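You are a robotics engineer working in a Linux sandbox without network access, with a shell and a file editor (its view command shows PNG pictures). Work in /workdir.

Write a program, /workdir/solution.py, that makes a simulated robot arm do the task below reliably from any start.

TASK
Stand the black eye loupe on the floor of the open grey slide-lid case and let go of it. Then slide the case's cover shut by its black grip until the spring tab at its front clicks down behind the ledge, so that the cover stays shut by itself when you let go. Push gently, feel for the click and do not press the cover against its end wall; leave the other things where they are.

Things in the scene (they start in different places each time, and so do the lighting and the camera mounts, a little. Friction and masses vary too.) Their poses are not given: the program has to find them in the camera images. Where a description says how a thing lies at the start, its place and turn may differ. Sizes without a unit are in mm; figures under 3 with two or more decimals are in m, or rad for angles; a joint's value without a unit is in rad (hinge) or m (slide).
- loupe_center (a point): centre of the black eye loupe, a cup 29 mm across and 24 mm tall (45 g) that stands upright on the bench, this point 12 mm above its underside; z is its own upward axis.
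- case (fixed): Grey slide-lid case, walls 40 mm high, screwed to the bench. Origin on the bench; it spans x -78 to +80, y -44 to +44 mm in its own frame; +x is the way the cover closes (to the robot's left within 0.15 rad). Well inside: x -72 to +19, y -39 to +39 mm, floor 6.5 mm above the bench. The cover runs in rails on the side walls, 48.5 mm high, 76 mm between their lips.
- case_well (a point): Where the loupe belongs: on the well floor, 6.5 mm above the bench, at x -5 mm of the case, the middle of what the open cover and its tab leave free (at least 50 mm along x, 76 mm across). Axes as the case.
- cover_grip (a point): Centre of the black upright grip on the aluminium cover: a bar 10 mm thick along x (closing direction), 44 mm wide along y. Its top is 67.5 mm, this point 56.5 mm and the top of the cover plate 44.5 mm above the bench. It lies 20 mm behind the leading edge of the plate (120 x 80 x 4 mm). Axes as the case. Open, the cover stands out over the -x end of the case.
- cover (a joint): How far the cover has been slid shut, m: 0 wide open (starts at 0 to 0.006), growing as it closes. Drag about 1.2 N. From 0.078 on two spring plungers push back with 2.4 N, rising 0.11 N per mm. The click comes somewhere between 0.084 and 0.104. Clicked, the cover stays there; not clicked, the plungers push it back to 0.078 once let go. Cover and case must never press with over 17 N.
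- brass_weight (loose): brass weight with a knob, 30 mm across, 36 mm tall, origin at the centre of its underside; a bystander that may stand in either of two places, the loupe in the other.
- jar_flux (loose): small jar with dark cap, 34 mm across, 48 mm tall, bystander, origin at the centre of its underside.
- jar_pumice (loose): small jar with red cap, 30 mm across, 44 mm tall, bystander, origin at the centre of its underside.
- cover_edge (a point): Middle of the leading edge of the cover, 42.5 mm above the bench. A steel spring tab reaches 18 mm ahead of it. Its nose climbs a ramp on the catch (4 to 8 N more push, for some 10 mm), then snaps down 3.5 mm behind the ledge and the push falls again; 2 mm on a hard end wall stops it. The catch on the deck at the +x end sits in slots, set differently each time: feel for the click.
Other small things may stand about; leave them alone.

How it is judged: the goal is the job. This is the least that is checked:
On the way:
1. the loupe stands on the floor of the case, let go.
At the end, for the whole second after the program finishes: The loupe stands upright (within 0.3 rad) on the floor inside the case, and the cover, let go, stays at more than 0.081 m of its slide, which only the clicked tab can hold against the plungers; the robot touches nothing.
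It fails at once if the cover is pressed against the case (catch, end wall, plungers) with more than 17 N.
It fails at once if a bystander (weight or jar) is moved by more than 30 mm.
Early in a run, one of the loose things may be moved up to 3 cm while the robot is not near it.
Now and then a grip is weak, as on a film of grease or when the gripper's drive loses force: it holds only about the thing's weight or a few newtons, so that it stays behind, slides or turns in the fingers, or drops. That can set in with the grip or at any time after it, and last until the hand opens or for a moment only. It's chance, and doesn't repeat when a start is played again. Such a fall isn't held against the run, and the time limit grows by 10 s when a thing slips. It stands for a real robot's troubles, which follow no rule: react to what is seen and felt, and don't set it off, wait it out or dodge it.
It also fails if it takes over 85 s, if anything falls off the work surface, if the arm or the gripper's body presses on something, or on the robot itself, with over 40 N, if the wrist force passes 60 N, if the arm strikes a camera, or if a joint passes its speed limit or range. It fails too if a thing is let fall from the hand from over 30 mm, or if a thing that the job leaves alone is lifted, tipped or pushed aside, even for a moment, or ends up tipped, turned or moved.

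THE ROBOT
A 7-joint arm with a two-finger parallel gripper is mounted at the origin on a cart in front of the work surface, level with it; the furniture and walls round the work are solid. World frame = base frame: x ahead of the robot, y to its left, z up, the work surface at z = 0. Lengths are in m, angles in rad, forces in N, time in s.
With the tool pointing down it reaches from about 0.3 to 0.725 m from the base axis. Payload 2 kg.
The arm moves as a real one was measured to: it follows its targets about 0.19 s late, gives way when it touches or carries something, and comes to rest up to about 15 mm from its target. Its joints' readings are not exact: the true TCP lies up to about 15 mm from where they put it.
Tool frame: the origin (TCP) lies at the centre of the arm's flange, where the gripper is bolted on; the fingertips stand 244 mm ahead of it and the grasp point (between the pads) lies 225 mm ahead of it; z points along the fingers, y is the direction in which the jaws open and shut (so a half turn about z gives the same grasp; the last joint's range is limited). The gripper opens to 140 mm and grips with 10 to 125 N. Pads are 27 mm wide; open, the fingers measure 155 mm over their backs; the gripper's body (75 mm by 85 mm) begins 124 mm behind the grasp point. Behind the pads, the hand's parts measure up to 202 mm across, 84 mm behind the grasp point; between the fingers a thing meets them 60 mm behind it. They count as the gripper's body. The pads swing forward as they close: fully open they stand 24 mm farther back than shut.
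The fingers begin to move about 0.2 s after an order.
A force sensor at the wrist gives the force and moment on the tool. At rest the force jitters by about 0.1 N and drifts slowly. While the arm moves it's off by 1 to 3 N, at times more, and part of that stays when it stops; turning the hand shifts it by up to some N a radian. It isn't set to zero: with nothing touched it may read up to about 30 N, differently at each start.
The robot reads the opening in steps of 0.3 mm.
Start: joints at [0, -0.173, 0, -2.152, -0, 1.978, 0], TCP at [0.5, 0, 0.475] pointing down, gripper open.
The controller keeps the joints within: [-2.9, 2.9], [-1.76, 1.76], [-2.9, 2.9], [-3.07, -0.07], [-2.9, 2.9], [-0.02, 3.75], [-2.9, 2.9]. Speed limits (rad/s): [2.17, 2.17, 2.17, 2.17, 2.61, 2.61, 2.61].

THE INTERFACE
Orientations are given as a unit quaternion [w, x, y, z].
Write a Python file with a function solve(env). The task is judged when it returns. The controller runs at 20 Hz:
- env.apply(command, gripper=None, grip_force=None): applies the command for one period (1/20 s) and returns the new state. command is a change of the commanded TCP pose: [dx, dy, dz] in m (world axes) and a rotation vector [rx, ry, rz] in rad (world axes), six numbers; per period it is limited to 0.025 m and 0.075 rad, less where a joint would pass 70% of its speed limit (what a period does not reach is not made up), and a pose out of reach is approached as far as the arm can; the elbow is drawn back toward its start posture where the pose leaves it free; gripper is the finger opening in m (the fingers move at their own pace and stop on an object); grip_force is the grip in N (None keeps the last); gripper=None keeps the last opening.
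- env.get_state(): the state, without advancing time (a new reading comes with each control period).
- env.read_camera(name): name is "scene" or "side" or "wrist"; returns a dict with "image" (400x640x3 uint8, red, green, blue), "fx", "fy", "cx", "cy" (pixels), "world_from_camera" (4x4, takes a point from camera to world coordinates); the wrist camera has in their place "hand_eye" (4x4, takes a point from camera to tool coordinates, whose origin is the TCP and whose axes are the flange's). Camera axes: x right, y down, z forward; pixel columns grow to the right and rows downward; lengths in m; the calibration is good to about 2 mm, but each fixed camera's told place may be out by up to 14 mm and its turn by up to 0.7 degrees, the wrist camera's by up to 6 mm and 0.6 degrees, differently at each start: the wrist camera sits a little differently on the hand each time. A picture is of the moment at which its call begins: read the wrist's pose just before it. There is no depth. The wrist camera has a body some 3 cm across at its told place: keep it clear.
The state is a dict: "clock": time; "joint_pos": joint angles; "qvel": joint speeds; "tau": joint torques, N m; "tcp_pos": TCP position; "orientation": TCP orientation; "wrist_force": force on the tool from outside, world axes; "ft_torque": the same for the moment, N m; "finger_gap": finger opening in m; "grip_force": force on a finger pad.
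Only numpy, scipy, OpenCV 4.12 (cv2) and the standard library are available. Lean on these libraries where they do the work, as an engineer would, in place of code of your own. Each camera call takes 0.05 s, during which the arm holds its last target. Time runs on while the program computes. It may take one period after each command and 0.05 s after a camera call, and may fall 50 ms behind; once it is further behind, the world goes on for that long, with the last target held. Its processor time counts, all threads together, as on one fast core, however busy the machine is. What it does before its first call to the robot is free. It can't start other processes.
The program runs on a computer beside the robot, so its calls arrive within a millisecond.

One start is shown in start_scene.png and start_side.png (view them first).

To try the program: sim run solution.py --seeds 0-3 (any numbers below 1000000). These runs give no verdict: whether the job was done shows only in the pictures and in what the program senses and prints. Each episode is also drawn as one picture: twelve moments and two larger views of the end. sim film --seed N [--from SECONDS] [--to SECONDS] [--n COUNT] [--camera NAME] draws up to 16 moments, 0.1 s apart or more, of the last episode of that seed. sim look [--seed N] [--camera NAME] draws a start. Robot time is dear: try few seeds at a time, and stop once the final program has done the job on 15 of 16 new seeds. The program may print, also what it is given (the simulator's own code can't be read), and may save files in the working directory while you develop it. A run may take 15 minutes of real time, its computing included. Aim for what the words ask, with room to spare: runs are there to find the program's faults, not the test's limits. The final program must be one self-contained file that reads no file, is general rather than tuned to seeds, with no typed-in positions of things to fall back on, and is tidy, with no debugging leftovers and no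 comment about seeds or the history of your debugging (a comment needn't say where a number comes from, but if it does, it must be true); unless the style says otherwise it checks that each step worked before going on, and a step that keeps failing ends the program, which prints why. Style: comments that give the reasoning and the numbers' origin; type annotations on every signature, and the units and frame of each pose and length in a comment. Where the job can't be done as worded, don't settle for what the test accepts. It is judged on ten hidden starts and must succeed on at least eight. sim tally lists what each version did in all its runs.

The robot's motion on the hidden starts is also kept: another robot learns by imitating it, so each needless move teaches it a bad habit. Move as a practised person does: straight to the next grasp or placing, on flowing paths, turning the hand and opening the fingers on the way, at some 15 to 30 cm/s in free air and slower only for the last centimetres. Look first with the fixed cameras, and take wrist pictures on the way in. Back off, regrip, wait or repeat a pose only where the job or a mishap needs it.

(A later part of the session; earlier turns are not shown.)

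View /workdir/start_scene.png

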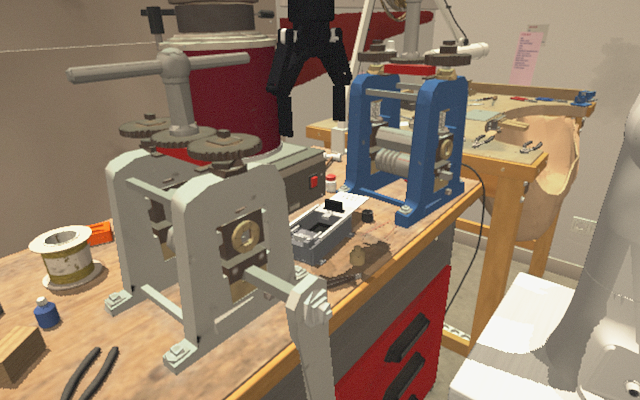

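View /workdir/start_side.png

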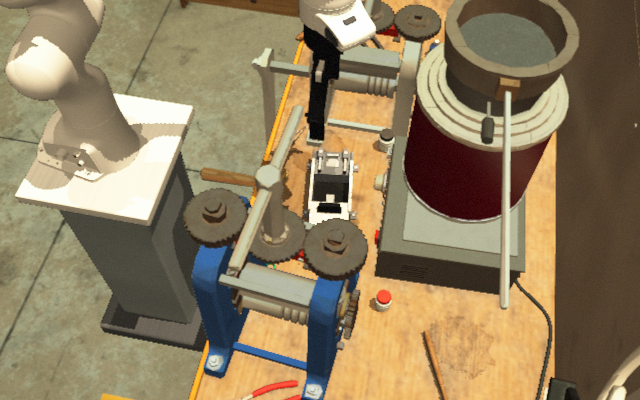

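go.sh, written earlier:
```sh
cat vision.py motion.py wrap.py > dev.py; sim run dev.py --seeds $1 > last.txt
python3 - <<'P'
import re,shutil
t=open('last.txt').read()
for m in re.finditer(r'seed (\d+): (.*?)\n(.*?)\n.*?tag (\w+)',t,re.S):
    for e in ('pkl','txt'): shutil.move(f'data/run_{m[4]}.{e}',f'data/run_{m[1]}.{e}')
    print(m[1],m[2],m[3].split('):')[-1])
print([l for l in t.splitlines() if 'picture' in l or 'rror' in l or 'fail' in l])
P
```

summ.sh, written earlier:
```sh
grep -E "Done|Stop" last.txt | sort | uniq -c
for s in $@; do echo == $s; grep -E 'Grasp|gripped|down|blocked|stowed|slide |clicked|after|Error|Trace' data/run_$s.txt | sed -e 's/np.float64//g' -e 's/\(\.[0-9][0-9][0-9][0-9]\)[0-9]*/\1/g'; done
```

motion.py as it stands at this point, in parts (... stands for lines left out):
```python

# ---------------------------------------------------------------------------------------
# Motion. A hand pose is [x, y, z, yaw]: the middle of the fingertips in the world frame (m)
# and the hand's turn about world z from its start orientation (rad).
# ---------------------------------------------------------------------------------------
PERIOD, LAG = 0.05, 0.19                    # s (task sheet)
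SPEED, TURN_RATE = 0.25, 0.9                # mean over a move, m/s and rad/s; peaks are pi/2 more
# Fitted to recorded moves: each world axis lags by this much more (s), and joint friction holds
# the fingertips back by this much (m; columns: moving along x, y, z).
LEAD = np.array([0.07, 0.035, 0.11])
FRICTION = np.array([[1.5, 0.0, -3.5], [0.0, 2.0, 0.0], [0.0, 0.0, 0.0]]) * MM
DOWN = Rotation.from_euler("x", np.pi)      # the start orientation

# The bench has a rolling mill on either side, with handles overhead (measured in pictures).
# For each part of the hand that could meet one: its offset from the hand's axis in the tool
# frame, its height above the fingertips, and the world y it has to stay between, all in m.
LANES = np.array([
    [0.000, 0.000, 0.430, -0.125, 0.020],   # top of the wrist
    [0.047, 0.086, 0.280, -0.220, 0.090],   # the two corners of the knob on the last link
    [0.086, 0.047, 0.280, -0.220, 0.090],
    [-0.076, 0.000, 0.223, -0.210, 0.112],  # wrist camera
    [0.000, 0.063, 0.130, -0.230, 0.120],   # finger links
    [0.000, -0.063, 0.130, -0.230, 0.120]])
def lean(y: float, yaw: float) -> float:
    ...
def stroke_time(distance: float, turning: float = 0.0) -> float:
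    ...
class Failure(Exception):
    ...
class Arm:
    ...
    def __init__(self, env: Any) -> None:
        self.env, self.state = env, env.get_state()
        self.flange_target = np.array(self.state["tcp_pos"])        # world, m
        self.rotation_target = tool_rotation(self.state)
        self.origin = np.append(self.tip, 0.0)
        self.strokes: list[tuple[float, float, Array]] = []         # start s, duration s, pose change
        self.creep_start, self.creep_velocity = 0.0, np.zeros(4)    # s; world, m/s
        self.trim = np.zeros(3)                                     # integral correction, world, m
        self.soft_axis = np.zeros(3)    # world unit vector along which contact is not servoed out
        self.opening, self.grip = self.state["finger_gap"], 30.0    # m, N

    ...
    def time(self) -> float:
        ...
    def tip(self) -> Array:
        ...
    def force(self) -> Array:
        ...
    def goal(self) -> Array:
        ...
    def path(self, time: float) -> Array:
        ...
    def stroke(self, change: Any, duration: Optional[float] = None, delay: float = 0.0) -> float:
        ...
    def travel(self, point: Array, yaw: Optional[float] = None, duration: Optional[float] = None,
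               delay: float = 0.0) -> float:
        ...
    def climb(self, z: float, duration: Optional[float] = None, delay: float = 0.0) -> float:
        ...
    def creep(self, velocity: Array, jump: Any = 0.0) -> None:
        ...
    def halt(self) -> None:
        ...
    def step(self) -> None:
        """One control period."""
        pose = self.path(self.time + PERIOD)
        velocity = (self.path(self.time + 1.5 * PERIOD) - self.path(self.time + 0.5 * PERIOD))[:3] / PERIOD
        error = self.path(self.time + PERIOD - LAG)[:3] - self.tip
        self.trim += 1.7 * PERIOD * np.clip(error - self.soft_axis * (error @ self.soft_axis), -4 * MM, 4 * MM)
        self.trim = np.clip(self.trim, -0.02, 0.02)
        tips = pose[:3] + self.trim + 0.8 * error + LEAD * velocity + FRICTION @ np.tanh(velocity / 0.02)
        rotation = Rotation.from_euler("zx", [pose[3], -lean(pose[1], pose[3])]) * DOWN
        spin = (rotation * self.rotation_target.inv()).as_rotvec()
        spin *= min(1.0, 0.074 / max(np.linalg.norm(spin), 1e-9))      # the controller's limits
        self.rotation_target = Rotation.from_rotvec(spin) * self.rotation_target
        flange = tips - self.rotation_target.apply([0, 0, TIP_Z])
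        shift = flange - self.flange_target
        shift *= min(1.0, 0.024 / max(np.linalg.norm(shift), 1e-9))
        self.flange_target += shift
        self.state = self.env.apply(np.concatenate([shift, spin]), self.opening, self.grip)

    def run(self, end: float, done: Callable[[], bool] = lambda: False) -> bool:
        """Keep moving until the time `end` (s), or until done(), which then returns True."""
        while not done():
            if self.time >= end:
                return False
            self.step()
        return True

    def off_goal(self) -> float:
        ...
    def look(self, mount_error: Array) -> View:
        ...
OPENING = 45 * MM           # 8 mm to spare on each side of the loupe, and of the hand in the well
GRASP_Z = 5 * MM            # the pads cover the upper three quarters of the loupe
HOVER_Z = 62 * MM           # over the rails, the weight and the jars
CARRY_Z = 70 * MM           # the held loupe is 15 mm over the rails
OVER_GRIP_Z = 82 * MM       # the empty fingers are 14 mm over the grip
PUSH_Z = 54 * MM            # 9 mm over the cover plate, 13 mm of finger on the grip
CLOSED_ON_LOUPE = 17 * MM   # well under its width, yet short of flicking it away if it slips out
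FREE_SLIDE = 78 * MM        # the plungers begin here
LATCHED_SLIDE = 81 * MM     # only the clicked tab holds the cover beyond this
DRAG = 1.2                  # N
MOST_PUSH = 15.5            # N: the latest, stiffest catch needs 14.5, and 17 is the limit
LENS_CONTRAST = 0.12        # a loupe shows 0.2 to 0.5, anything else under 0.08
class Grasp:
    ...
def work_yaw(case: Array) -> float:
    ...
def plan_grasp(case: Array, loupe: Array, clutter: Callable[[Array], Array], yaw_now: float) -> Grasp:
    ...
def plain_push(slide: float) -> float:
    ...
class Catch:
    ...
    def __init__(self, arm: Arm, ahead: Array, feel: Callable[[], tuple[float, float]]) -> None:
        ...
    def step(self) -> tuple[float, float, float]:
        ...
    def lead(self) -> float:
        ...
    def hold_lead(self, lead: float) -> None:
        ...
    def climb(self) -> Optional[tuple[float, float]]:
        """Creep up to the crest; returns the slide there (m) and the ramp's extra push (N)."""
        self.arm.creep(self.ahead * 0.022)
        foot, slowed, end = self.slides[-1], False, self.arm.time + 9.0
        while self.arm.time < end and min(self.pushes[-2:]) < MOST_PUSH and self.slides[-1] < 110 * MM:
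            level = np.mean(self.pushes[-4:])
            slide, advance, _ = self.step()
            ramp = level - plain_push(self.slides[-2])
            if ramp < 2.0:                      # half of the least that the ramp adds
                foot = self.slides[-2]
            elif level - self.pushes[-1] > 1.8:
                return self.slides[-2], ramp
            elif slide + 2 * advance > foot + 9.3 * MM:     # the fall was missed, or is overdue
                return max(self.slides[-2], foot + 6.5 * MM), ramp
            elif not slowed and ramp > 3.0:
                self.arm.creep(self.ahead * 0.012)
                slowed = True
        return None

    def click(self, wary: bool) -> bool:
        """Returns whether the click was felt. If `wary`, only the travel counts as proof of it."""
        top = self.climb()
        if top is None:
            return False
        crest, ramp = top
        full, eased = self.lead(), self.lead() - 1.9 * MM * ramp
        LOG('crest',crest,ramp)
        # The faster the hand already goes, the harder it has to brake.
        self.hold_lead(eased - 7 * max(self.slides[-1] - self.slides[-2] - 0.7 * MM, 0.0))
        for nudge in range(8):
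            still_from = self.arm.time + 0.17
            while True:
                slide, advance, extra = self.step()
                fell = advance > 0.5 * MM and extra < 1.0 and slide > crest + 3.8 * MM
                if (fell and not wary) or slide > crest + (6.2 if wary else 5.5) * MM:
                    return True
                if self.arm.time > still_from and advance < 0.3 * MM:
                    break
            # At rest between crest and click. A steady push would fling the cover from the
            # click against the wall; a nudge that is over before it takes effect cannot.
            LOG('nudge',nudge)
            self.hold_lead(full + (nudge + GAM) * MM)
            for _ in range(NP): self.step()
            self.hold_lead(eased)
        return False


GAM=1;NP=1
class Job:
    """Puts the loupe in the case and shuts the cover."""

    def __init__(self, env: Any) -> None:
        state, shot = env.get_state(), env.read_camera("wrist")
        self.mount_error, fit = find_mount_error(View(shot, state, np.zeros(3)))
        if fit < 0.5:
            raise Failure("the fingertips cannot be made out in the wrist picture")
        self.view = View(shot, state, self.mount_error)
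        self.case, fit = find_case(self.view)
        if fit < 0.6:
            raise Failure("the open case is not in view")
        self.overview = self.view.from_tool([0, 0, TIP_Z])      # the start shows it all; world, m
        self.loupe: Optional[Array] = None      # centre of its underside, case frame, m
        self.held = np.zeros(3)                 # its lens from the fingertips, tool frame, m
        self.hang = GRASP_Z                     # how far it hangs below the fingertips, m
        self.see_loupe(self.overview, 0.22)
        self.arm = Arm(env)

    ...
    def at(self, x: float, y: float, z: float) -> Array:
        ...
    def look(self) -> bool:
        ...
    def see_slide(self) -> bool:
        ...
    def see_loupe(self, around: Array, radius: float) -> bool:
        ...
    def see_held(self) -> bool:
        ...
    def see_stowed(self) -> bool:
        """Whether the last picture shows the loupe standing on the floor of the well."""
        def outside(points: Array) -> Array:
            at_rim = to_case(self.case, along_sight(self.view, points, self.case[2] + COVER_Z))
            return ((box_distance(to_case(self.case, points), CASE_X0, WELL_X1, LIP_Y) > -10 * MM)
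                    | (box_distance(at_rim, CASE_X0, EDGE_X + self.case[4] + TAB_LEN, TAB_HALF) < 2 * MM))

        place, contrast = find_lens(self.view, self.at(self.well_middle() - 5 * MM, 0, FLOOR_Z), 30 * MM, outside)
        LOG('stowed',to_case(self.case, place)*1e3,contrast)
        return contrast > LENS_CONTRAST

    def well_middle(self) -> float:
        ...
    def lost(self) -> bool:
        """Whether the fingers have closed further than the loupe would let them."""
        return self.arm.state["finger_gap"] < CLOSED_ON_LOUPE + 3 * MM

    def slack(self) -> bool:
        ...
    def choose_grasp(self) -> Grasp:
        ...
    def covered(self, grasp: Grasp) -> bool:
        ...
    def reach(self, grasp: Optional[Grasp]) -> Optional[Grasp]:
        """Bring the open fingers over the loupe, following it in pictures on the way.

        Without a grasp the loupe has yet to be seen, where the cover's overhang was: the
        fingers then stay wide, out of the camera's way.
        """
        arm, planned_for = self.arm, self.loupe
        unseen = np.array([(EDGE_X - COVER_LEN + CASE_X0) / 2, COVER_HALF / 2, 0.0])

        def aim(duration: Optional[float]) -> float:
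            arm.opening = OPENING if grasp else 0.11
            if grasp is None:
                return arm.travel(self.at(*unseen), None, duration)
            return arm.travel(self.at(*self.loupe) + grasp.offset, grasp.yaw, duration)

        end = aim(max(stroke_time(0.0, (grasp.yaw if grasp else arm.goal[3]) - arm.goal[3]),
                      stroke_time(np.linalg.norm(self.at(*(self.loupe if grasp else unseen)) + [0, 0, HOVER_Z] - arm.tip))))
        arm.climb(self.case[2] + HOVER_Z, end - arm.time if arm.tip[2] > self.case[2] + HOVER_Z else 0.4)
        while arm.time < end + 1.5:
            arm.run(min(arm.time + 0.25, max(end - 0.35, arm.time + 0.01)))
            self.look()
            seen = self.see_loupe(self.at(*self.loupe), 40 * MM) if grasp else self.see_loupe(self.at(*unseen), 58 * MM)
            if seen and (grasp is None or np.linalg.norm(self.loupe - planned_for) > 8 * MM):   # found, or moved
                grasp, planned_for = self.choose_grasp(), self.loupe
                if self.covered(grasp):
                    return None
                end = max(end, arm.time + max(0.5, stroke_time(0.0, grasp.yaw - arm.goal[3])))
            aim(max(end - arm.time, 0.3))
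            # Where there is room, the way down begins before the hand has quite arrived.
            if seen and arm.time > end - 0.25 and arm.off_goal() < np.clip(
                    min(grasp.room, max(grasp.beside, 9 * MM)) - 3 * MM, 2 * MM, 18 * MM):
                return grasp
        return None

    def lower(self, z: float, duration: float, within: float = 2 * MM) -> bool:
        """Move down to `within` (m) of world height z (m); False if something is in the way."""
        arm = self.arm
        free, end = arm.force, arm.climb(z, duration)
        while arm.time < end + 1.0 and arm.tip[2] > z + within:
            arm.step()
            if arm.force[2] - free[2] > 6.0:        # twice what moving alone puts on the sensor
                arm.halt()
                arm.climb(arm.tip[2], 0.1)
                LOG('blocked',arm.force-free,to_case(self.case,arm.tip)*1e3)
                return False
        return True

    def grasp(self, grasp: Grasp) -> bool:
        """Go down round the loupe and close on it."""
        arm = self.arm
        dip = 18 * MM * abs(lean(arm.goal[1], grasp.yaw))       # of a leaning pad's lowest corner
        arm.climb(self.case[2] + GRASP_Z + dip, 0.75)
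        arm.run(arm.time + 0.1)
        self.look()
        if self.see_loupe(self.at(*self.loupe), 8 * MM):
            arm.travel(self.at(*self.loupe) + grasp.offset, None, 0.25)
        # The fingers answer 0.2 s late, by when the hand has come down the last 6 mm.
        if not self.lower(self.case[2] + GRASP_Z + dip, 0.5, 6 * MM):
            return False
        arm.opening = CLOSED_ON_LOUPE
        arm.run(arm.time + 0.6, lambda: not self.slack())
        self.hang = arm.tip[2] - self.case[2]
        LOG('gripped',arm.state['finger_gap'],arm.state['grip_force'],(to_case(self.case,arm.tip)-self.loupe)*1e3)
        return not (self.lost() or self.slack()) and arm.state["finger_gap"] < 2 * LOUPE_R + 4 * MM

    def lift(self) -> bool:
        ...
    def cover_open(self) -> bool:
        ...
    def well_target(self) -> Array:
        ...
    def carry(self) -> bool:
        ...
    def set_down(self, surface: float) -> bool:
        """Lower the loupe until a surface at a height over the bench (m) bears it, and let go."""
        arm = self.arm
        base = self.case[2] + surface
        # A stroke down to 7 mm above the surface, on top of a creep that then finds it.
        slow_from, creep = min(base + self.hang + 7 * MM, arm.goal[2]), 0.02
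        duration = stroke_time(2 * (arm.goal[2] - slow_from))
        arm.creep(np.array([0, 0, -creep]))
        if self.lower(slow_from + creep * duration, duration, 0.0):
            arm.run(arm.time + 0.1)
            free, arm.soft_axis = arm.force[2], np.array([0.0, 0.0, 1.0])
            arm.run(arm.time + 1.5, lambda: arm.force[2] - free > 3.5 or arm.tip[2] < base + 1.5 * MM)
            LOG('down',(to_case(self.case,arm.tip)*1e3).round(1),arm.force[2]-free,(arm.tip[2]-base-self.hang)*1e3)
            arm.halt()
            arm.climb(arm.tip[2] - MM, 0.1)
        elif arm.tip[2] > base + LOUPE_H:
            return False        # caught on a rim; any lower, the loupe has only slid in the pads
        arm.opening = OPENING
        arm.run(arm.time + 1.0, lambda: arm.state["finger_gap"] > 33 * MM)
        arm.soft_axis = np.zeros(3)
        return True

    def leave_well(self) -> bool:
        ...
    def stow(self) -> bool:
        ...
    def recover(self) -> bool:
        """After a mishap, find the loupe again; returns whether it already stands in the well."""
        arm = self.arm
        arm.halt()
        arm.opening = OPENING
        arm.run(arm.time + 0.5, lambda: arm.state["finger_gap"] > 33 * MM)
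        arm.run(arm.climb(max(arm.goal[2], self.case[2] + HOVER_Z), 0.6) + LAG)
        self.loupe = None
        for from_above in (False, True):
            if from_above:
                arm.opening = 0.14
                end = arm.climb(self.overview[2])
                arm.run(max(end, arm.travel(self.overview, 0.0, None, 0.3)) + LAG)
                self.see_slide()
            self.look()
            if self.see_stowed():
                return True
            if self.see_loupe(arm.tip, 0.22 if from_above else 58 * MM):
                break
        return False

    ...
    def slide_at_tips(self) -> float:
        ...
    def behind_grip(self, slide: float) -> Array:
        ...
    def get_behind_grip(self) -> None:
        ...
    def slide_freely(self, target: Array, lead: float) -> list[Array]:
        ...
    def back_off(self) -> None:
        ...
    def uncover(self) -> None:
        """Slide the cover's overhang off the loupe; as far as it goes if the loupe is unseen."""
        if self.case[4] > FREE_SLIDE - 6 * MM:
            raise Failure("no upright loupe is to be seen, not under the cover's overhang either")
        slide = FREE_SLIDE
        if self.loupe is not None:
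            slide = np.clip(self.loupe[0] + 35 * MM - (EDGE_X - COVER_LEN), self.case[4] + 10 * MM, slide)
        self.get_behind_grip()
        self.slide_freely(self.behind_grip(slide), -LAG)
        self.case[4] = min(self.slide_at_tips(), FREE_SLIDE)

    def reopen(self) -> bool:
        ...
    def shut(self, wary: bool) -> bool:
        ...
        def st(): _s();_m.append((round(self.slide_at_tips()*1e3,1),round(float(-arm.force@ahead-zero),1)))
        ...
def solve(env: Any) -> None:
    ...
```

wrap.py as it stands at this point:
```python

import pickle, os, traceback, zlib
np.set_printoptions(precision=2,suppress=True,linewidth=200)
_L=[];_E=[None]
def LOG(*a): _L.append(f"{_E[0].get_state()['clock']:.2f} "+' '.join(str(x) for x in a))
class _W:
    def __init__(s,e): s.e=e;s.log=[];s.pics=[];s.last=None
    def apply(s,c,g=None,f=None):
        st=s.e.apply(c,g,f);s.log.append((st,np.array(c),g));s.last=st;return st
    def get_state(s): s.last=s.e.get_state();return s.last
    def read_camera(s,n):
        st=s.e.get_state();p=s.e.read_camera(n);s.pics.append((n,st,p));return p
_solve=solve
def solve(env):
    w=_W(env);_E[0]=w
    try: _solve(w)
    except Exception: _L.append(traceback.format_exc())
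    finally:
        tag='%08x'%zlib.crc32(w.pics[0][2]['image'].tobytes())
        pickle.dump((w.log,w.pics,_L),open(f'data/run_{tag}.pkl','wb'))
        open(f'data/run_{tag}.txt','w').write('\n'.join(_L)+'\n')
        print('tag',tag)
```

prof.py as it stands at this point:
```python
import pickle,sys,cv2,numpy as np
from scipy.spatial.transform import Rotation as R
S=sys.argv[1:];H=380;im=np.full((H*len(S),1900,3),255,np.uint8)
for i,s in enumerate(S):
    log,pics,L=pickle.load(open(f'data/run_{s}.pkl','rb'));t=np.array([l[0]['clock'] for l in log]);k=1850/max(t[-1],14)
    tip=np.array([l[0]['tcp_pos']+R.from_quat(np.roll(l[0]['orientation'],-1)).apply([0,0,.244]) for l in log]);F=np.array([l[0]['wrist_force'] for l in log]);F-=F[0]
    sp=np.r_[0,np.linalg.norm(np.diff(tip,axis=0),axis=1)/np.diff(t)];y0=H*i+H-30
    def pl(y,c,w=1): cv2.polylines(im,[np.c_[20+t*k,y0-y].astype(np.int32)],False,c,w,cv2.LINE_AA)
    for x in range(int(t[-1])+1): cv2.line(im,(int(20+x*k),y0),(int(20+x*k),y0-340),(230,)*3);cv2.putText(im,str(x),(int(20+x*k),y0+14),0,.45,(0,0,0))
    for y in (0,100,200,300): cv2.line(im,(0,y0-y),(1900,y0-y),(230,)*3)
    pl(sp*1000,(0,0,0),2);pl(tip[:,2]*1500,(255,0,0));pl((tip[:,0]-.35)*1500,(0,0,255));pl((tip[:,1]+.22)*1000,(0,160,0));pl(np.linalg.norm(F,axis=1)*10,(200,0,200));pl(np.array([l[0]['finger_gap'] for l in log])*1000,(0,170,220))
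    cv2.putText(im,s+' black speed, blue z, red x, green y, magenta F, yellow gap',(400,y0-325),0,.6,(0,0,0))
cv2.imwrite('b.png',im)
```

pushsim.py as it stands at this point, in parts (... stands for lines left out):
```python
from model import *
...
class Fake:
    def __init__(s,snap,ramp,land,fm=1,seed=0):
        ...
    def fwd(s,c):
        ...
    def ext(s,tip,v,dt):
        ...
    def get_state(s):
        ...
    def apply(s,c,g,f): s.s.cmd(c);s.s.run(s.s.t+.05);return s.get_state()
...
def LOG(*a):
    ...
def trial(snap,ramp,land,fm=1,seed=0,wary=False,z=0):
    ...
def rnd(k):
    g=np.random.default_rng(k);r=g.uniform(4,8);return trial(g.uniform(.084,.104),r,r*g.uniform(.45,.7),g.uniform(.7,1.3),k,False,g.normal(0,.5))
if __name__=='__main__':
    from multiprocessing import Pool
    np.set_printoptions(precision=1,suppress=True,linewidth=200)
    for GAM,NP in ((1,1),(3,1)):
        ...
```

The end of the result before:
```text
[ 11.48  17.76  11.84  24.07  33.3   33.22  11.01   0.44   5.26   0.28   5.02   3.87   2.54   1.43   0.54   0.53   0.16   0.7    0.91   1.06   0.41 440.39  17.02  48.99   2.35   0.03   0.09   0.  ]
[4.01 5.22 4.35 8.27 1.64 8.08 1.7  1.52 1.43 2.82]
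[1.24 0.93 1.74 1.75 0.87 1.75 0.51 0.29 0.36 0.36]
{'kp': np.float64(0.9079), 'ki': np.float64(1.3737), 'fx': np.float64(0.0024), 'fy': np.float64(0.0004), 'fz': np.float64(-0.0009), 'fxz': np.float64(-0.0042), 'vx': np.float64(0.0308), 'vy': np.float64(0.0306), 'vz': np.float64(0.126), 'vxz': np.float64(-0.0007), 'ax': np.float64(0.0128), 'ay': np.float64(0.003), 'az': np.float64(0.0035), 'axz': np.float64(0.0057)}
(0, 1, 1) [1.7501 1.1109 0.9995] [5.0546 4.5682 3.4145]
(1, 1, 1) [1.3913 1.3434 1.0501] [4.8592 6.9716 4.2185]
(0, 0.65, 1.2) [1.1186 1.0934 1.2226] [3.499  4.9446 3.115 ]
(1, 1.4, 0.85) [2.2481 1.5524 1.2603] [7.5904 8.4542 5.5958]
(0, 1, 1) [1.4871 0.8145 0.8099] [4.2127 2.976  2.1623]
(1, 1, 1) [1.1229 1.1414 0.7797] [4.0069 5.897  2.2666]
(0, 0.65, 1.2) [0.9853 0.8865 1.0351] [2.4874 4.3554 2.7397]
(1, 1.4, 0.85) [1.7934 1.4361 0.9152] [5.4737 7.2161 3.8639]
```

```bash
cd /workdir; python3 - <<'E'
s=open('motion.py').read()
def rep(a,b):
    global s
    assert s.count(a)==1,a
    s=s.replace(a,b)
a=s.index("# Fitted to recorded moves");b=s.index("DOWN = Rot")
s=s[:a]+'''# Feed-forward, tuned on a model fitted to recorded moves. Rows: the world axis corrected;
# columns: the axis moved along.
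LEAD = np.diag([0.03, 0.03, 0.125])                                         # s, times velocity
INERTIA = np.array([[0.012, 0, 0.005], [0, 0.003, 0], [0, 0, 0.0035]])      # s^2, times acceleration
FRICTION = np.array([[2.4, 0, -4.0], [0, 1.0, 0], [0, 0, -1.0]]) * MM       # m, by direction
'''+s[b:]
a=s.index("        pose = self.path(self.time + PERIOD)\n");b=s.index("        rotation = Rotation.from_euler(\"zx\"")
s=s[:a]+'''        now, pose, later = (self.path(self.time + k * PERIOD) for k in range(3))
        velocity, acceleration = (later - now)[:3] / (2 * PERIOD), (later - 2 * pose + now)[:3] / PERIOD ** 2
        error = self.path(self.time + PERIOD - LAG)[:3] - self.tip
        self.trim += 1.4 * PERIOD * np.clip(error - self.soft_axis * (error @ self.soft_axis), -4 * MM, 4 * MM)
        self.trim = np.clip(self.trim, -0.02, 0.02)
        tips = (pose[:3] + self.trim + 0.8 * error
                + LEAD @ velocity + INERTIA @ acceleration + FRICTION @ np.tanh(velocity / 0.02))
'''+s[b:]
rep("self.hang + 7 * MM, arm.goal[2]), 0.02","self.hang + 6 * MM, arm.goal[2]), 0.016")
rep("down to 7 mm above","down to 6 mm above")
rep("stroke_time(2 * (arm.goal[2] - slow_from))","stroke_time(2.5 * (arm.goal[2] - slow_from))")
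rep("arm.force[2] - free > 3.5","arm.force[2] - free > 3.0")
rep('''            elif slide + 2 * advance > foot + 9.3 * MM:     # the fall was missed, or is overdue
''','''            # The fall may be missed; and after a stiff ramp the hand leaps, so brake sooner.
            elif slide + 2 * advance > foot + np.interp(ramp, [5.0, 6.3], [9.3, 7.2]) * MM:
''')
rep("full + (nudge + GAM) * MM","full + (nudge + 1) * MM");rep("            for _ in range(NP): self.step()\n","            self.step()\n");rep("GAM=-1;NP=1\n" if "GAM=-1" in s else "GAM=1;NP=1\n","")
open('motion.py','w').write(s)
w=open('wrap.py').read()
w=w.replace("        st=s.e.apply(c,g,f)","""        t=s.e.get_state()['clock']
        if DROP and g==CLOSED_ON_LOUPE and s.t0 is None: s.t0=t;s.td=DROP[zlib.crc32(s.pics[0][2]['image'].tobytes())%len(DROP)];LOG('inject',s.td)
        if s.t0 is not None and s.td<t-s.t0<s.td+.22: g=.031
        st=s.e.apply(c,g,f)""").replace("s.last=None","s.last=None;s.t0=None").replace("_L=[];","DROP=eval(open('drop.txt').read());_L=[];")
open('wrap.py','w').write(w)
E
echo "[0.35,0.7,1.05,1.2,1.35,1.5]" > drop.txt; bash go.sh 110-115; bash summ.sh $(seq 110 115); grep inject data/run_11?.txt
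```

```text
110 ran (19.77 s, 0.07 s of it while the program computed)  {'wrist_N': 4.6, 'joint_speed': 0.52}
111 ran (19.67 s, 0.07 s of it while the program computed)  {'wrist_N': 20.36, 'joint_speed': 0.59}
112 ran (12.77 s, 0.12 s of it while the program computed)  {'wrist_N': 4.21, 'joint_speed': 0.54}
113 ran (17.47 s, 0.17 s of it while the program computed)  {'wrist_N': 18.04, 'joint_speed': 0.51}
114 ran (17.1 s)  {'wrist_N': 10.59, 'joint_speed': 0.54}
115 stopped at 14.31 s: the arm or the gripper's body pressed on something with over 40 N (gripper body/arm wrist3 on rolling_mill_blue_c7) (14.31 s)  {'wrist_N': 34.64, 'joint_speed': 0.61}
['seed 110 drawn, picture: /workdir/pics/film_36_110.png', 'seed 111 drawn, picture: /workdir/pics/film_36_111.png', 'seed 112 drawn, picture: /workdir/pics/film_36_112.png', 'seed 113 drawn, picture: /workdir/pics/film_36_113.png', 'seed 114 drawn, picture: /workdir/pics/film_36_114.png', 'seed 115 drawn, picture: /workdir/pics/film_36_115.png']
      3     Done: the loupe is in the case and the cover is latched.
      2     Stopped: no upright loupe is to be seen, not under the cover's overhang either.
== 110
0.12 Grasp(yaw=(-0.0031), offset=array([-0.,  0., -0.]), room=(0.0010), beside=np.float32(0.0315), merit=(-0.0026)) 0.0
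5.52 gripped 0.0252 29.0094 [0.29 2.49 5.73]
7.67 stowed [ 8.13 26.51  6.5 ] 4.2021e-05
9.97 slide 0.068 0.54
10.07 stowed [-8.93 30.62  6.5 ] 0.0
16.07 stowed [-8.36 30.54  6.5 ] 0.0
18.37 slide 0.07 0.52
18.47 stowed [-7.63 30.09  6.5 ] 0.0
== 111
0.12 Grasp(yaw=(-0.6503), offset=array([ 0., -0.,  0.]), room=(0.0208), beside=np.float32(0.0125), merit=(0.0149)) 0.0
2.37 gripped 0.0252 29.1148 [-0.3   1.94  5.6 ]
4.82 blocked [-8.72 -0.28 46.22] [-7.49  0.84 29.98]
5.22 stowed [ -9.2  -13.81   6.5 ] 0.1294
11.77 clicked False 0.0968
12.67 after [[97.1, 5.9], [97.9, 8.4], [97.1, 1.9], [95.1, 2.0], [91.8, 2.7]]
12.72 slide 0.078 0.45
17.37 clicked True 0.1027
18.32 after [[102.6, 4.1], [102.3, 3.1], [100.8, 2.7], [99.2, 0.6], [98.0, -0.1]]
18.37 slide 0.101 0.43
== 112
4.62 Grasp(yaw=(-1.8854), offset=array([-0., -0.,  0.]), room=(0.0087), beside=np.float32(0.0464), merit=(0.0176)) 0.0
6.32 gripped 0.0255 29.0747 [0.12 2.28 5.19]
8.82 stowed [-10.16   9.42   6.5 ] 0.0
11.32 slide 0.068 0.56
11.42 stowed [-15.33   6.53   6.5 ] 0.0
== 113
0.23 Grasp(yaw=(-1.1957), offset=array([ 0., -0.,  0.]), room=(0.0357), beside=np.float32(0.018), merit=(0.0130)) -0.1086
2.48 gripped 0.0252 29.2503 [0.79 1.49 9.05]
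3.33 down [140.1  29.   26.5] 10.0138 17.4799
4.53 stowed [-23.99  -8.83   6.5 ] 0.0046
4.53 Grasp(yaw=(-1.1946), offset=array([ 0., -0.,  0.]), room=(0.0370), beside=np.float32(0.0185), merit=(0.0164)) -0.1187
5.72 gripped 0.0252 29.1738 [0.25 1.73 8.13]
8.57 down [-10.6   0.1  14. ] 6.6294 -0.5788
9.28 stowed [-12.32  -0.45   6.5 ] 0.5282
15.22 clicked True 0.1037
16.12 after [[104.5, 4.6], [103.9, 2.3], [102.3, -0.4], [100.0, 0.1], [97.5, -0.8]]
16.18 slide 0.1040 0.5
== 114
0.05 Grasp(yaw=(-0.1145), offset=array([ 0., -0.,  0.]), room=(0.0274), beside=np.float32(0.0135), merit=(0.0147)) 0.0
2.10 gripped 0.0246 29.8244 [-0.7   1.52  5.38]
4.60 stowed [3.42 4.8  6.5 ] 0.0013
4.60 Grasp(yaw=(-1.6765), offset=array([-0., -0.,  0.]), room=(0.0054), beside=np.float32(0.0098), merit=(0.0122)) 0.0
6.65 gripped 0.0249 28.9706 [0.8  3.63 6.12]
9.60 down [-8.7  1.1 10.3] 3.0486 -2.2733
10.35 stowed [-7.24  0.34  6.5 ] 0.4516
14.85 clicked True 0.0917
15.75 after [[92.5, -0.2], [92.4, -0.0], [91.4, -0.8], [89.4, -0.2], [86.7, -0.4]]
15.80 slide 0.093 0.56
== 115
0.05 Grasp(yaw=(-1.1320), offset=array([ 0., -0.,  0.]), room=(0.0160), beside=np.float32(0.0119), merit=(0.0153)) 0.0
2.30 gripped 0.0252 28.8735 [0.86 1.93 6.87]
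4.45 stowed [-38.39  21.01   6.5 ] 0.0035
6.50 slide 0.0 0.42
6.60 stowed [-42.09  37.6    6.5 ] 0.0
13.20 stowed [-11.23  33.46   6.5 ] 0.0
data/run_110.txt:5.22 inject 0.7
data/run_111.txt:2.07 inject 1.5
data/run_112.txt:6.02 inject 1.05
data/run_113.txt:2.17 inject 0.35
data/run_114.txt:1.80 inject 1.05
data/run_115.txt:2.00 inject 0.7
```

```bash
cd /workdir; python3 - <<'E'
import cv2,numpy as np,pickle
ims=[]
for s,t in ((110,10.0),(111,5.1),(112,11.3),(115,6.5),(115,4.3),(110,7.6)):
    pics=pickle.load(open(f'data/run_{s}.pkl','rb'))[1];p=min(pics,key=lambda p:abs(p[1]['clock']-t))
    im=cv2.resize((255*(p[2]['image'][80:320,130:450,::-1]/255)**.7).astype(np.uint8),None,fx=2,fy=2,interpolation=cv2.INTER_CUBIC);cv2.putText(im,f'{s} {t}',(5,25),0,.8,(0,255,0),2);ims.append(im)
cv2.imwrite('a.png',np.vstack([np.hstack(ims[:3]),np.hstack(ims[3:])]))
E
grep -v -E 'push|free' data/run_115.txt | cut -c1-150 | sed -n 12,80p; grep -E 'push|crest|nudge' data/run_111.txt | head -90| awk '{printf "%s ", ($2=="push")? $3"/"$4 : $2}'
```

View /workdir/a.png

View /workdir/pics/film_36_115.png

```text
1.45 loupe [92.  92.6 -0. ] 0.52 True
2.00 inject 0.7
2.30 gripped 0.025279999999999997 28.873588802689483 [0.86 1.93 6.87]
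2.40 look [ 540.1  -85.     0.1 1661.     1.5] 0.0 tip [92.6 94.1  7.1]
2.45 held [ -0.09  -0.02 -12.13] 0.58 0.025279999999999997 29.13217104268483
2.75 look [ 540.1  -85.     0.1 1661.     1.5] 0.0 tip [90.9 91.6 29.2]
2.80 held [ -0.12  -0.04 -12.13] 0.59 0.025279999999999997 29.137378968022745
4.40 look [ 539.5  -81.4   -1.4 1660.6    1.5] 0.74 tip [32.1 40.  71.4]
4.45 stowed [-38.39  21.01   6.5 ] 0.0035207271575927734
4.45 loupe [-25.5  40.1  -0. ] 0.0 False
6.50 slide 0.0 0.42
6.55 look [ 540.4  -84.4   -0.7 1660.9    0.1] 0.88 tip [ 88.   32.2 231.1]
6.60 stowed [-42.09  37.6    6.5 ] 0.0
6.60 loupe [-122.6  142.3   -0. ] 0.04 False
10.30 look [ 539.   -82.    -0.6 1660.4   72.4] 0.81 tip [-31.2   0.9  56.5]
10.35 loupe [-173.3   78.8   -0. ] 0.04 False
10.45 look [ 538.8  -81.5   -0.5 1661.9   71.8] 0.76 tip [-55.    7.3  60.6]
10.50 loupe [-143.5   33.3   -0. ] 0.0 False
10.60 look [ 538.7  -80.1   -0.5 1665.4   70.6] 0.91 tip [-90.1  18.1  63.4]
10.65 loupe [-173.7   70.3   -0. ] 0.0 False
10.75 look [ 539.   -80.1   -0.3 1665.5   70.9] 0.91 tip [-115.2   23.6   66.7]
10.80 loupe [-187.4   -3.1   -0. ] 0.01 False
10.90 look [ 539.1  -79.6   -0.2 1665.2   70.8] 0.91 tip [-122.9   22.6   66.2]
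10.95 loupe [-187.6   -3.4   -0. ] 0.01 False
11.05 look [ 539.2  -79.4   -0.1 1664.9   70.8] 0.91 tip [-123.    22.5   62.8]
11.10 loupe [-68.   62.9  -0. ] 0.0 False
11.20 look [ 539.2  -79.4    0.  1664.8   70.9] 0.91 tip [-124.2   23.4   62.1]
11.25 loupe [-156.4   36.8   -0. ] 0.0 False
11.35 look [ 539.1  -79.3    0.2 1665.6   70.8] 0.91 tip [-124.4   23.5   62. ]
11.40 loupe [-137.    -6.6   -0. ] 0.0 False
11.50 look [ 539.1  -79.2    0.3 1666.    70.8] 0.91 tip [-124.4   23.5   61.9]
11.55 loupe [-137.2   -6.9   -0. ] 0.0 False
11.65 look [ 539.1  -79.2    0.4 1665.9   70.8] 0.91 tip [-124.4   23.5   61.8]
11.70 loupe [-68.2  63.8   0. ] 0.0 False
11.80 look [ 539.1  -79.2    0.5 1665.1   70.8] 0.91 tip [-124.5   23.3   61.7]
11.85 loupe [-113.8   37.6   -0. ] 0.0 False
11.95 look [ 539.1  -79.2    0.6 1665.3   70.8] 0.91 tip [-124.5   23.3   61.6]
12.00 loupe [-67.9  63.    0. ] 0.0 False
12.10 look [ 539.2  -79.3    0.6 1664.6   70.9] 0.91 tip [-124.4   23.2   61.6]
12.15 loupe [-187.4   -3.3   -0. ] 0.01 False
12.25 look [ 539.2  -79.2    0.7 1664.8   70.9] 0.91 tip [-124.5   23.1   61.5]
12.30 loupe [-187.3   -3.2   -0. ] 0.01 False
13.15 look [ 539.1  -79.2    0.8 1665.5   70.8] 0.91 tip [-126.    21.3   63.1]
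13.20 stowed [-11.23  33.46   6.5 ] 0.0
13.20 loupe [-132.9  -15.3    0. ] 0.01 False
44.76/1.27 49.77/1.24 54.02/1.29 57.56/1.17 60.42/0.79 62.65/0.99 64.45/1.21 66.0/1.41 67.4/1.32 68.68/1.12 69.83/1.03 70.84/1.35 71.75/1.48 72.63/1.61 73.52/1.58 74.48/1.31 75.55/2.02 76.71/2.11 77.58/3.87 77.9/4.05 77.98/4.17 78.14/4.42 78.54/4.62 79.32/4.82 80.47/5.1 81.87/4.67 83.34/3.87 84.75/4.32 85.98/4.72 86.98/4.93 87.79/5.2 88.47/4.94 89.03/6.03 89.18/6.42 89.27/7.03 89.43/7.67 89.63/7.76 89.81/8.62 90.02/9.48 90.22/9.63 90.39/10.92 90.51/11.64 90.95/12.19 91.56/11.95 92.19/11.55 92.77/11.32 93.29/12.36 93.69/11.87 93.94/12.71 93.98/13.09 94.15/12.61 94.65/12.6 95.28/12.8 95.96/12.5 crest 96.65/12.88 97.71/7.87 97.59/1.95 97.02/2.22 nudge 96.54/1.79 96.51/4.51 97.29/8.25 96.78/2.26 96.42/2.23 nudge 96.42/2.38 96.73/5.7 97.57/7.96 97.12/2.19 96.69/2.01 nudge 96.53/2.03 96.81/5.36 97.6/7.76 97.11/2.67 96.7/2.23 nudge 96.6/1.97 96.9/5.52 97.68/8.43 97.18/2.14 96.75/2.15 nudge 96.65/2.16 96.94/5.73 97.71/8.41 97.16/2.17 96.72/2.08 nudge
```

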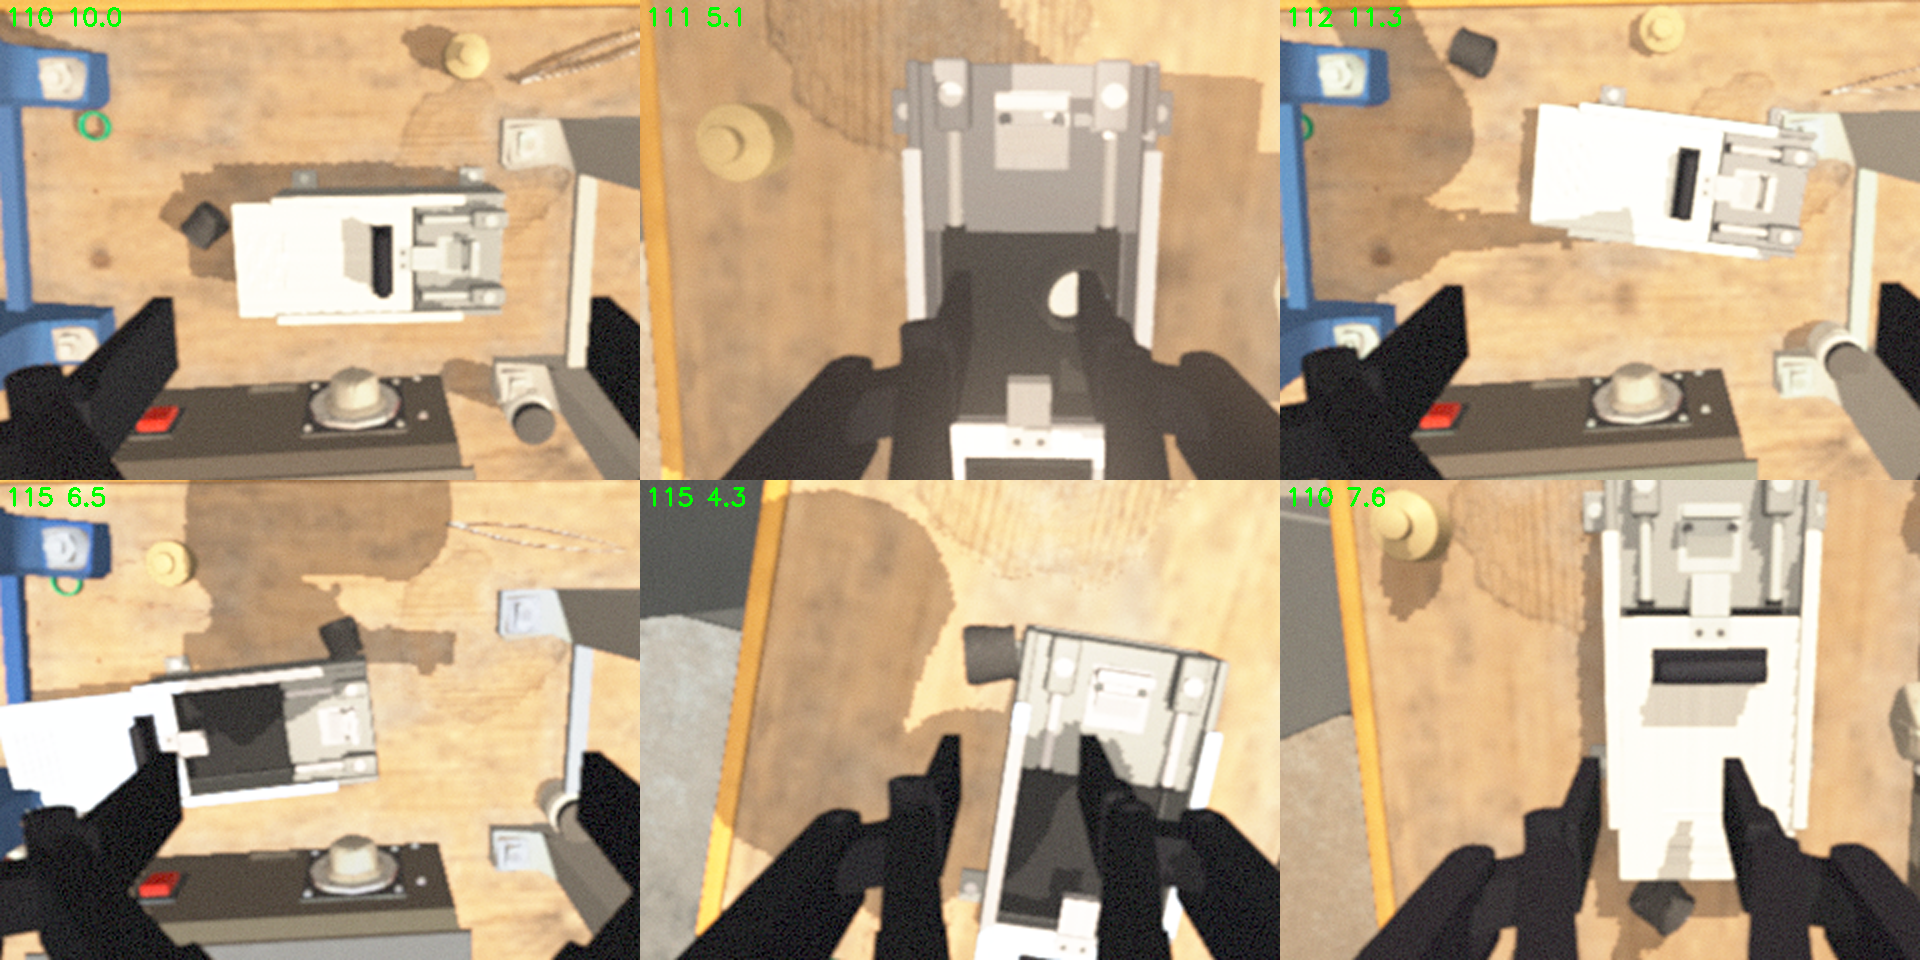

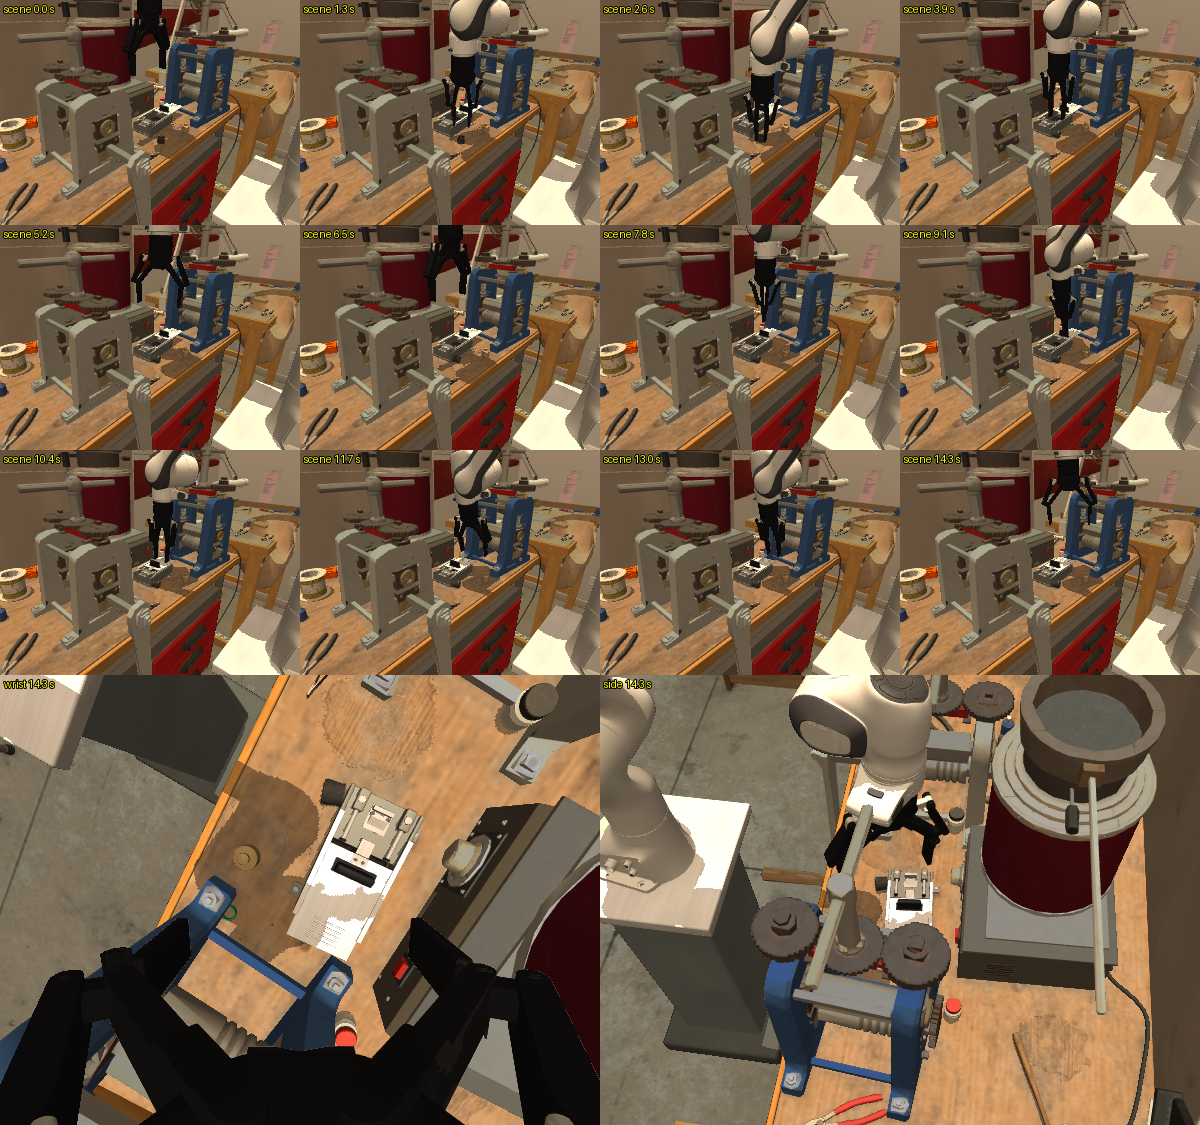

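```bash
cd /workdir; python3 - <<'E'
import pickle,numpy as np
from scipy.spatial.transform import Rotation as R
np.set_printoptions(precision=3,suppress=True,linewidth=200)
def pil(st):
    r=R.from_quat(np.roll(st['orientation'],-1));return np.array([st['tcp_pos']+r.apply([x,y,-.035]) for x,y in((.047,.086),(.086,.047),(.067,.067))]),r
log=pickle.load(open('data/run_115.pkl','rb'))[0]
for st,c,g in log[-6:]: print(round(st['clock'],2),st['tcp_pos'],pil(st)[0].ravel(),st['tau'])
for s in (5,11,100,103,110,112,2):
    try: log=pickle.load(open(f'data/run_{s}.pkl','rb'))[0]
    except: log=pickle.load(open(f'data/run_b33deb68.pkl','rb'))[0]
    P=np.array([pil(l[0])[0] for l in log if l[0]['clock']<7.5]).reshape(-1,3);print(s,'pilot min y above z .42:',P[P[:,2]>.42][:,1].min().round(3))
E
```

```text
14.05 [ 0.522 -0.129  0.429] [ 0.451 -0.188  0.478  0.498 -0.215  0.482  0.474 -0.202  0.48 ] [  1.064 -37.306   1.044  30.324   0.529   2.87   -0.896]
14.1 [ 0.52  -0.127  0.431] [ 0.452 -0.19   0.479  0.501 -0.215  0.482  0.476 -0.203  0.481] [  0.716 -38.338   0.484  32.632   0.39    2.995  -0.996]
14.15 [ 0.518 -0.125  0.433] [ 0.454 -0.192  0.48   0.504 -0.215  0.482  0.478 -0.204  0.481] [  0.628 -39.485   0.345  34.752   0.002   3.563  -1.215]
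14.2 [ 0.516 -0.123  0.436] [ 0.456 -0.194  0.482  0.507 -0.215  0.482  0.481 -0.205  0.482] [  0.624 -39.803   0.202  36.01   -0.323   4.011  -1.363]
14.25 [ 0.515 -0.121  0.439] [ 0.46  -0.196  0.484  0.511 -0.215  0.482  0.485 -0.206  0.483] [ -0.176 -39.398  -0.694  36.21   -0.396   3.761  -0.852]
14.3 [ 0.516 -0.118  0.444] [ 0.466 -0.199  0.485  0.519 -0.214  0.483  0.492 -0.207  0.484] [  0.173 -38.843  -0.439  35.761  -0.219   3.624  -0.954]
5 pilot min y above z .42: -0.173
11 pilot min y above z .42: -0.154
100 pilot min y above z .42: -0.178
103 pilot min y above z .42: -0.168
110 pilot min y above z .42: -0.15
112 pilot min y above z .42: -0.143
2 pilot min y above z .42: -0.089
```

```bash
cd /workdir; python3 - <<'E'
s=open('motion.py').read()
def rep(a,b):
    global s
    assert s.count(a)==1,a
    s=s.replace(a,b)
rep("[9.3, 7.2]","[9.3, 7.4]");rep("foot + 6.5 * MM), ramp","foot + 6.8 * MM), ramp")
a=s.index("        full, eased = self.lead()");b=s.index("        return False\n\n\n\nclass Job") if "        return False\n\n\n\nclass Job" in s else s.index("        return False\n\n\nclass Job")
s=s[:a]+'''        full = self.lead()
        eased = full - 1.35 * MM * ramp         # leaves about the plain push
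        LOG('crest',crest,ramp)
        # The faster the hand already goes, the harder it has to brake.
        self.hold_lead(eased - 3 * MM - 7 * max(self.slides[-1] - self.slides[-2] - 0.7 * MM, 0.0))
        periods, reached = 1, crest - MM
        for nudge in range(10):
            still_from, advance = self.arm.time + 0.17, 1.0
            while self.arm.time < still_from or advance > 0.3 * MM:
                slide, advance, extra = self.step()
                fell = advance > 0.5 * MM and extra < 1.0 and slide > crest + 3.8 * MM
                if (fell and not wary) or slide > crest + (6.2 if wary else 5.5) * MM:
                    return True
            if max(self.pushes[-6:]) > MOST_PUSH:
                break
            # At rest between crest and click. A steady push would fling the cover from the
            # click against the wall; a nudge that is over before it takes effect cannot.
            # One that gains nothing is followed by a longer one.
            periods = 1 if max(self.slides) > reached + 0.4 * MM else min(periods + 1, 3)
            reached = max(self.slides)
            LOG('nudge',nudge,periods)
            self.hold_lead(full + min(nudge + 1, 4) * MM)
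            for _ in range(periods):
                self.step()
            self.hold_lead(eased)
'''+s[b:]
rep('state["finger_gap"], 30.0','state["finger_gap"], 20.0')
rep('''    def lower(self, z: float, duration: float, within: float = 2 * MM) -> bool:
        """Move down to `within` (m) of world height z (m); False if something is in the way."""''','''    def lower(self, z: float, duration: float, within: float = 2 * MM) -> bool:
        """Move down to `within` (m) of world height z (m).

        Stops and returns False if something is in the way, or the loupe drops from the hand.
        """''')
rep("if arm.force[2] - free[2] > 6.0:        # twice what moving alone puts on the sensor","# 6 N is twice what moving alone puts on the sensor.\n            if arm.force[2] - free[2] > 6.0 or self.lost():")
rep('''        """Whether the fingers have closed further than the loupe would let them."""
        return self.arm.state["finger_gap"] < CLOSED_ON_LOUPE + 3 * MM''','''        """Whether fingers that should hold the loupe have closed further than it would let them."""
        return self.arm.opening == CLOSED_ON_LOUPE and self.arm.state["finger_gap"] < CLOSED_ON_LOUPE + 3 * MM''')
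rep("elif arm.tip[2] > base + LOUPE_H:\n","elif self.lost() or arm.tip[2] > base + LOUPE_H:\n")
rep("return False        # caught on a rim; any lower, the loupe has only slid in the pads","return False        # dropped, or caught on a rim; lower down it has only slid in the pads")
rep('''        LOG('stowed',to_case(self.case, place)*1e3,contrast)
        return contrast > LENS_CONTRAST''','''        LOG('stowed',to_case(self.case, place)*1e3,contrast)
        return contrast > 2 * LENS_CONTRAST     # against the dark floor all of the lens has to show''')
rep('''                arm.opening = 0.14
                end = arm.climb(self.overview[2])
                arm.run(max(end, arm.travel(self.overview, 0.0, None, 0.3)) + LAG)
''','''                # Out from under the mills' handles first, and only then up.
                arm.run(arm.climb(self.case[2] + OVER_GRIP_Z + 10 * MM, 0.4))
                end = arm.travel(self.overview, 0.0)
                arm.run(arm.time + 0.6 * (end - arm.time))
                arm.opening = 0.14
                arm.run(max(end, arm.climb(self.overview[2])) + LAG)
''')
rep('''        if self.case[4] > FREE_SLIDE - 6 * MM:
            raise Failure("no upright loupe is to be seen, not under the cover's overhang either")
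''','''        if self.loupe is None and self.handled:
            raise Failure("the loupe slipped and is not to be seen upright; it may lie on its side")
        if self.loupe is None and not self.cover_open():
            raise Failure("the loupe is not to be seen, not under the cover's overhang either")
''')
rep("        arm.opening = CLOSED_ON_LOUPE\n","        arm.opening, self.handled = CLOSED_ON_LOUPE, True\n")
rep("        self.see_loupe(self.overview, 0.22)\n","        self.handled = False                    # whether the fingers have closed on it yet\n        self.see_loupe(self.overview, 0.22)\n")
rep("while arm.time < end + 1.5:","while arm.time < end + (1.5 if grasp else 0.5):")
open('motion.py','w').write(s)
E
sed -i 's/((1,1),(3,1))/((1,1),)/; s/range(48)/range(96)/' pushsim.py; export OMP_NUM_THREADS=1; python3 pushsim.py; grep -E 'look|loupe|Grasp' data/run_110.txt | head -8 | cut -c1-200;  grep -E 'free' data/run_110.txt | tail -8; grep -E 'free' data/run_115.txt | tail -8
```

```text
1 1 t 3.402083333333181 ok 1.0 latched 1.0 wall [13.4 13.5 13.5 13.5 13.6 13.8 14.  14.2 14.2 14.4 14.5 14.5 15.1 15.6 16.  16.6] [28 29 32  7]
0.12 loupe [-129.1   50.6    0. ] 0.33 True
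0.12 Grasp(yaw=np.float64(-0.0031288266219313687), offset=array([-0.,  0., -0.]), room=np.float64(0.001080753334029995), beside=np.float32(0.0315), merit=np.float64(-0.002664913621557947)) 0.0
3.92 look [ 534.8   10.1   -1.2 1569.    73.2] 0.85 tip [-27.7   6.9  55.2]
3.97 loupe [-95.2  52.1  -0. ] 0.01 False
4.12 look [ 534.8   10.    -1.1 1571.2   73.1] 0.87 tip [-59.7  18.   60.9]
4.17 loupe [-128.6   49.1   -0. ] 0.3 False
4.27 look [ 534.4   10.7   -1.  1571.    72. ] 0.82 tip [-100.2   28.4   62.9]
4.32 loupe [-129.2   48.3   -0. ] 0.39 False
12.52 free 64.29 -0.17 [-31.2   2.4  53.9]
12.57 free 66.7 0.25 [-28.8   2.2  53.9]
12.62 free 69.51 -0.16 [-26.    2.1  53.9]
12.67 free 72.45 -0.45 [-23.1   2.   53.9]
12.72 free 75.16 -1.01 [-20.3   1.9  53.9]
12.77 free 77.19 -0.17 [-18.3   1.9  53.9]
12.82 free 78.1 0.66 [-17.4   1.8  53.9]
12.87 free 78.19 0.56 [-17.3   1.9  53.9]
9.65 free 58.96 1.83 [-37.   -3.6  52.6]
9.70 free 64.03 1.29 [-31.8  -3.6  52.7]
9.75 free 68.43 0.4 [-27.4  -3.6  52.9]
9.80 free 71.79 0.63 [-24.   -3.5  53.2]
9.85 free 73.94 1.05 [-21.8  -3.3  53.5]
9.90 free 74.93 1.07 [-20.8  -3.   53.9]
9.95 free 75.12 1.65 [-20.6  -2.8  54.2]
10.00 free 75.18 1.23 [-20.6  -2.6  54.4]
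```

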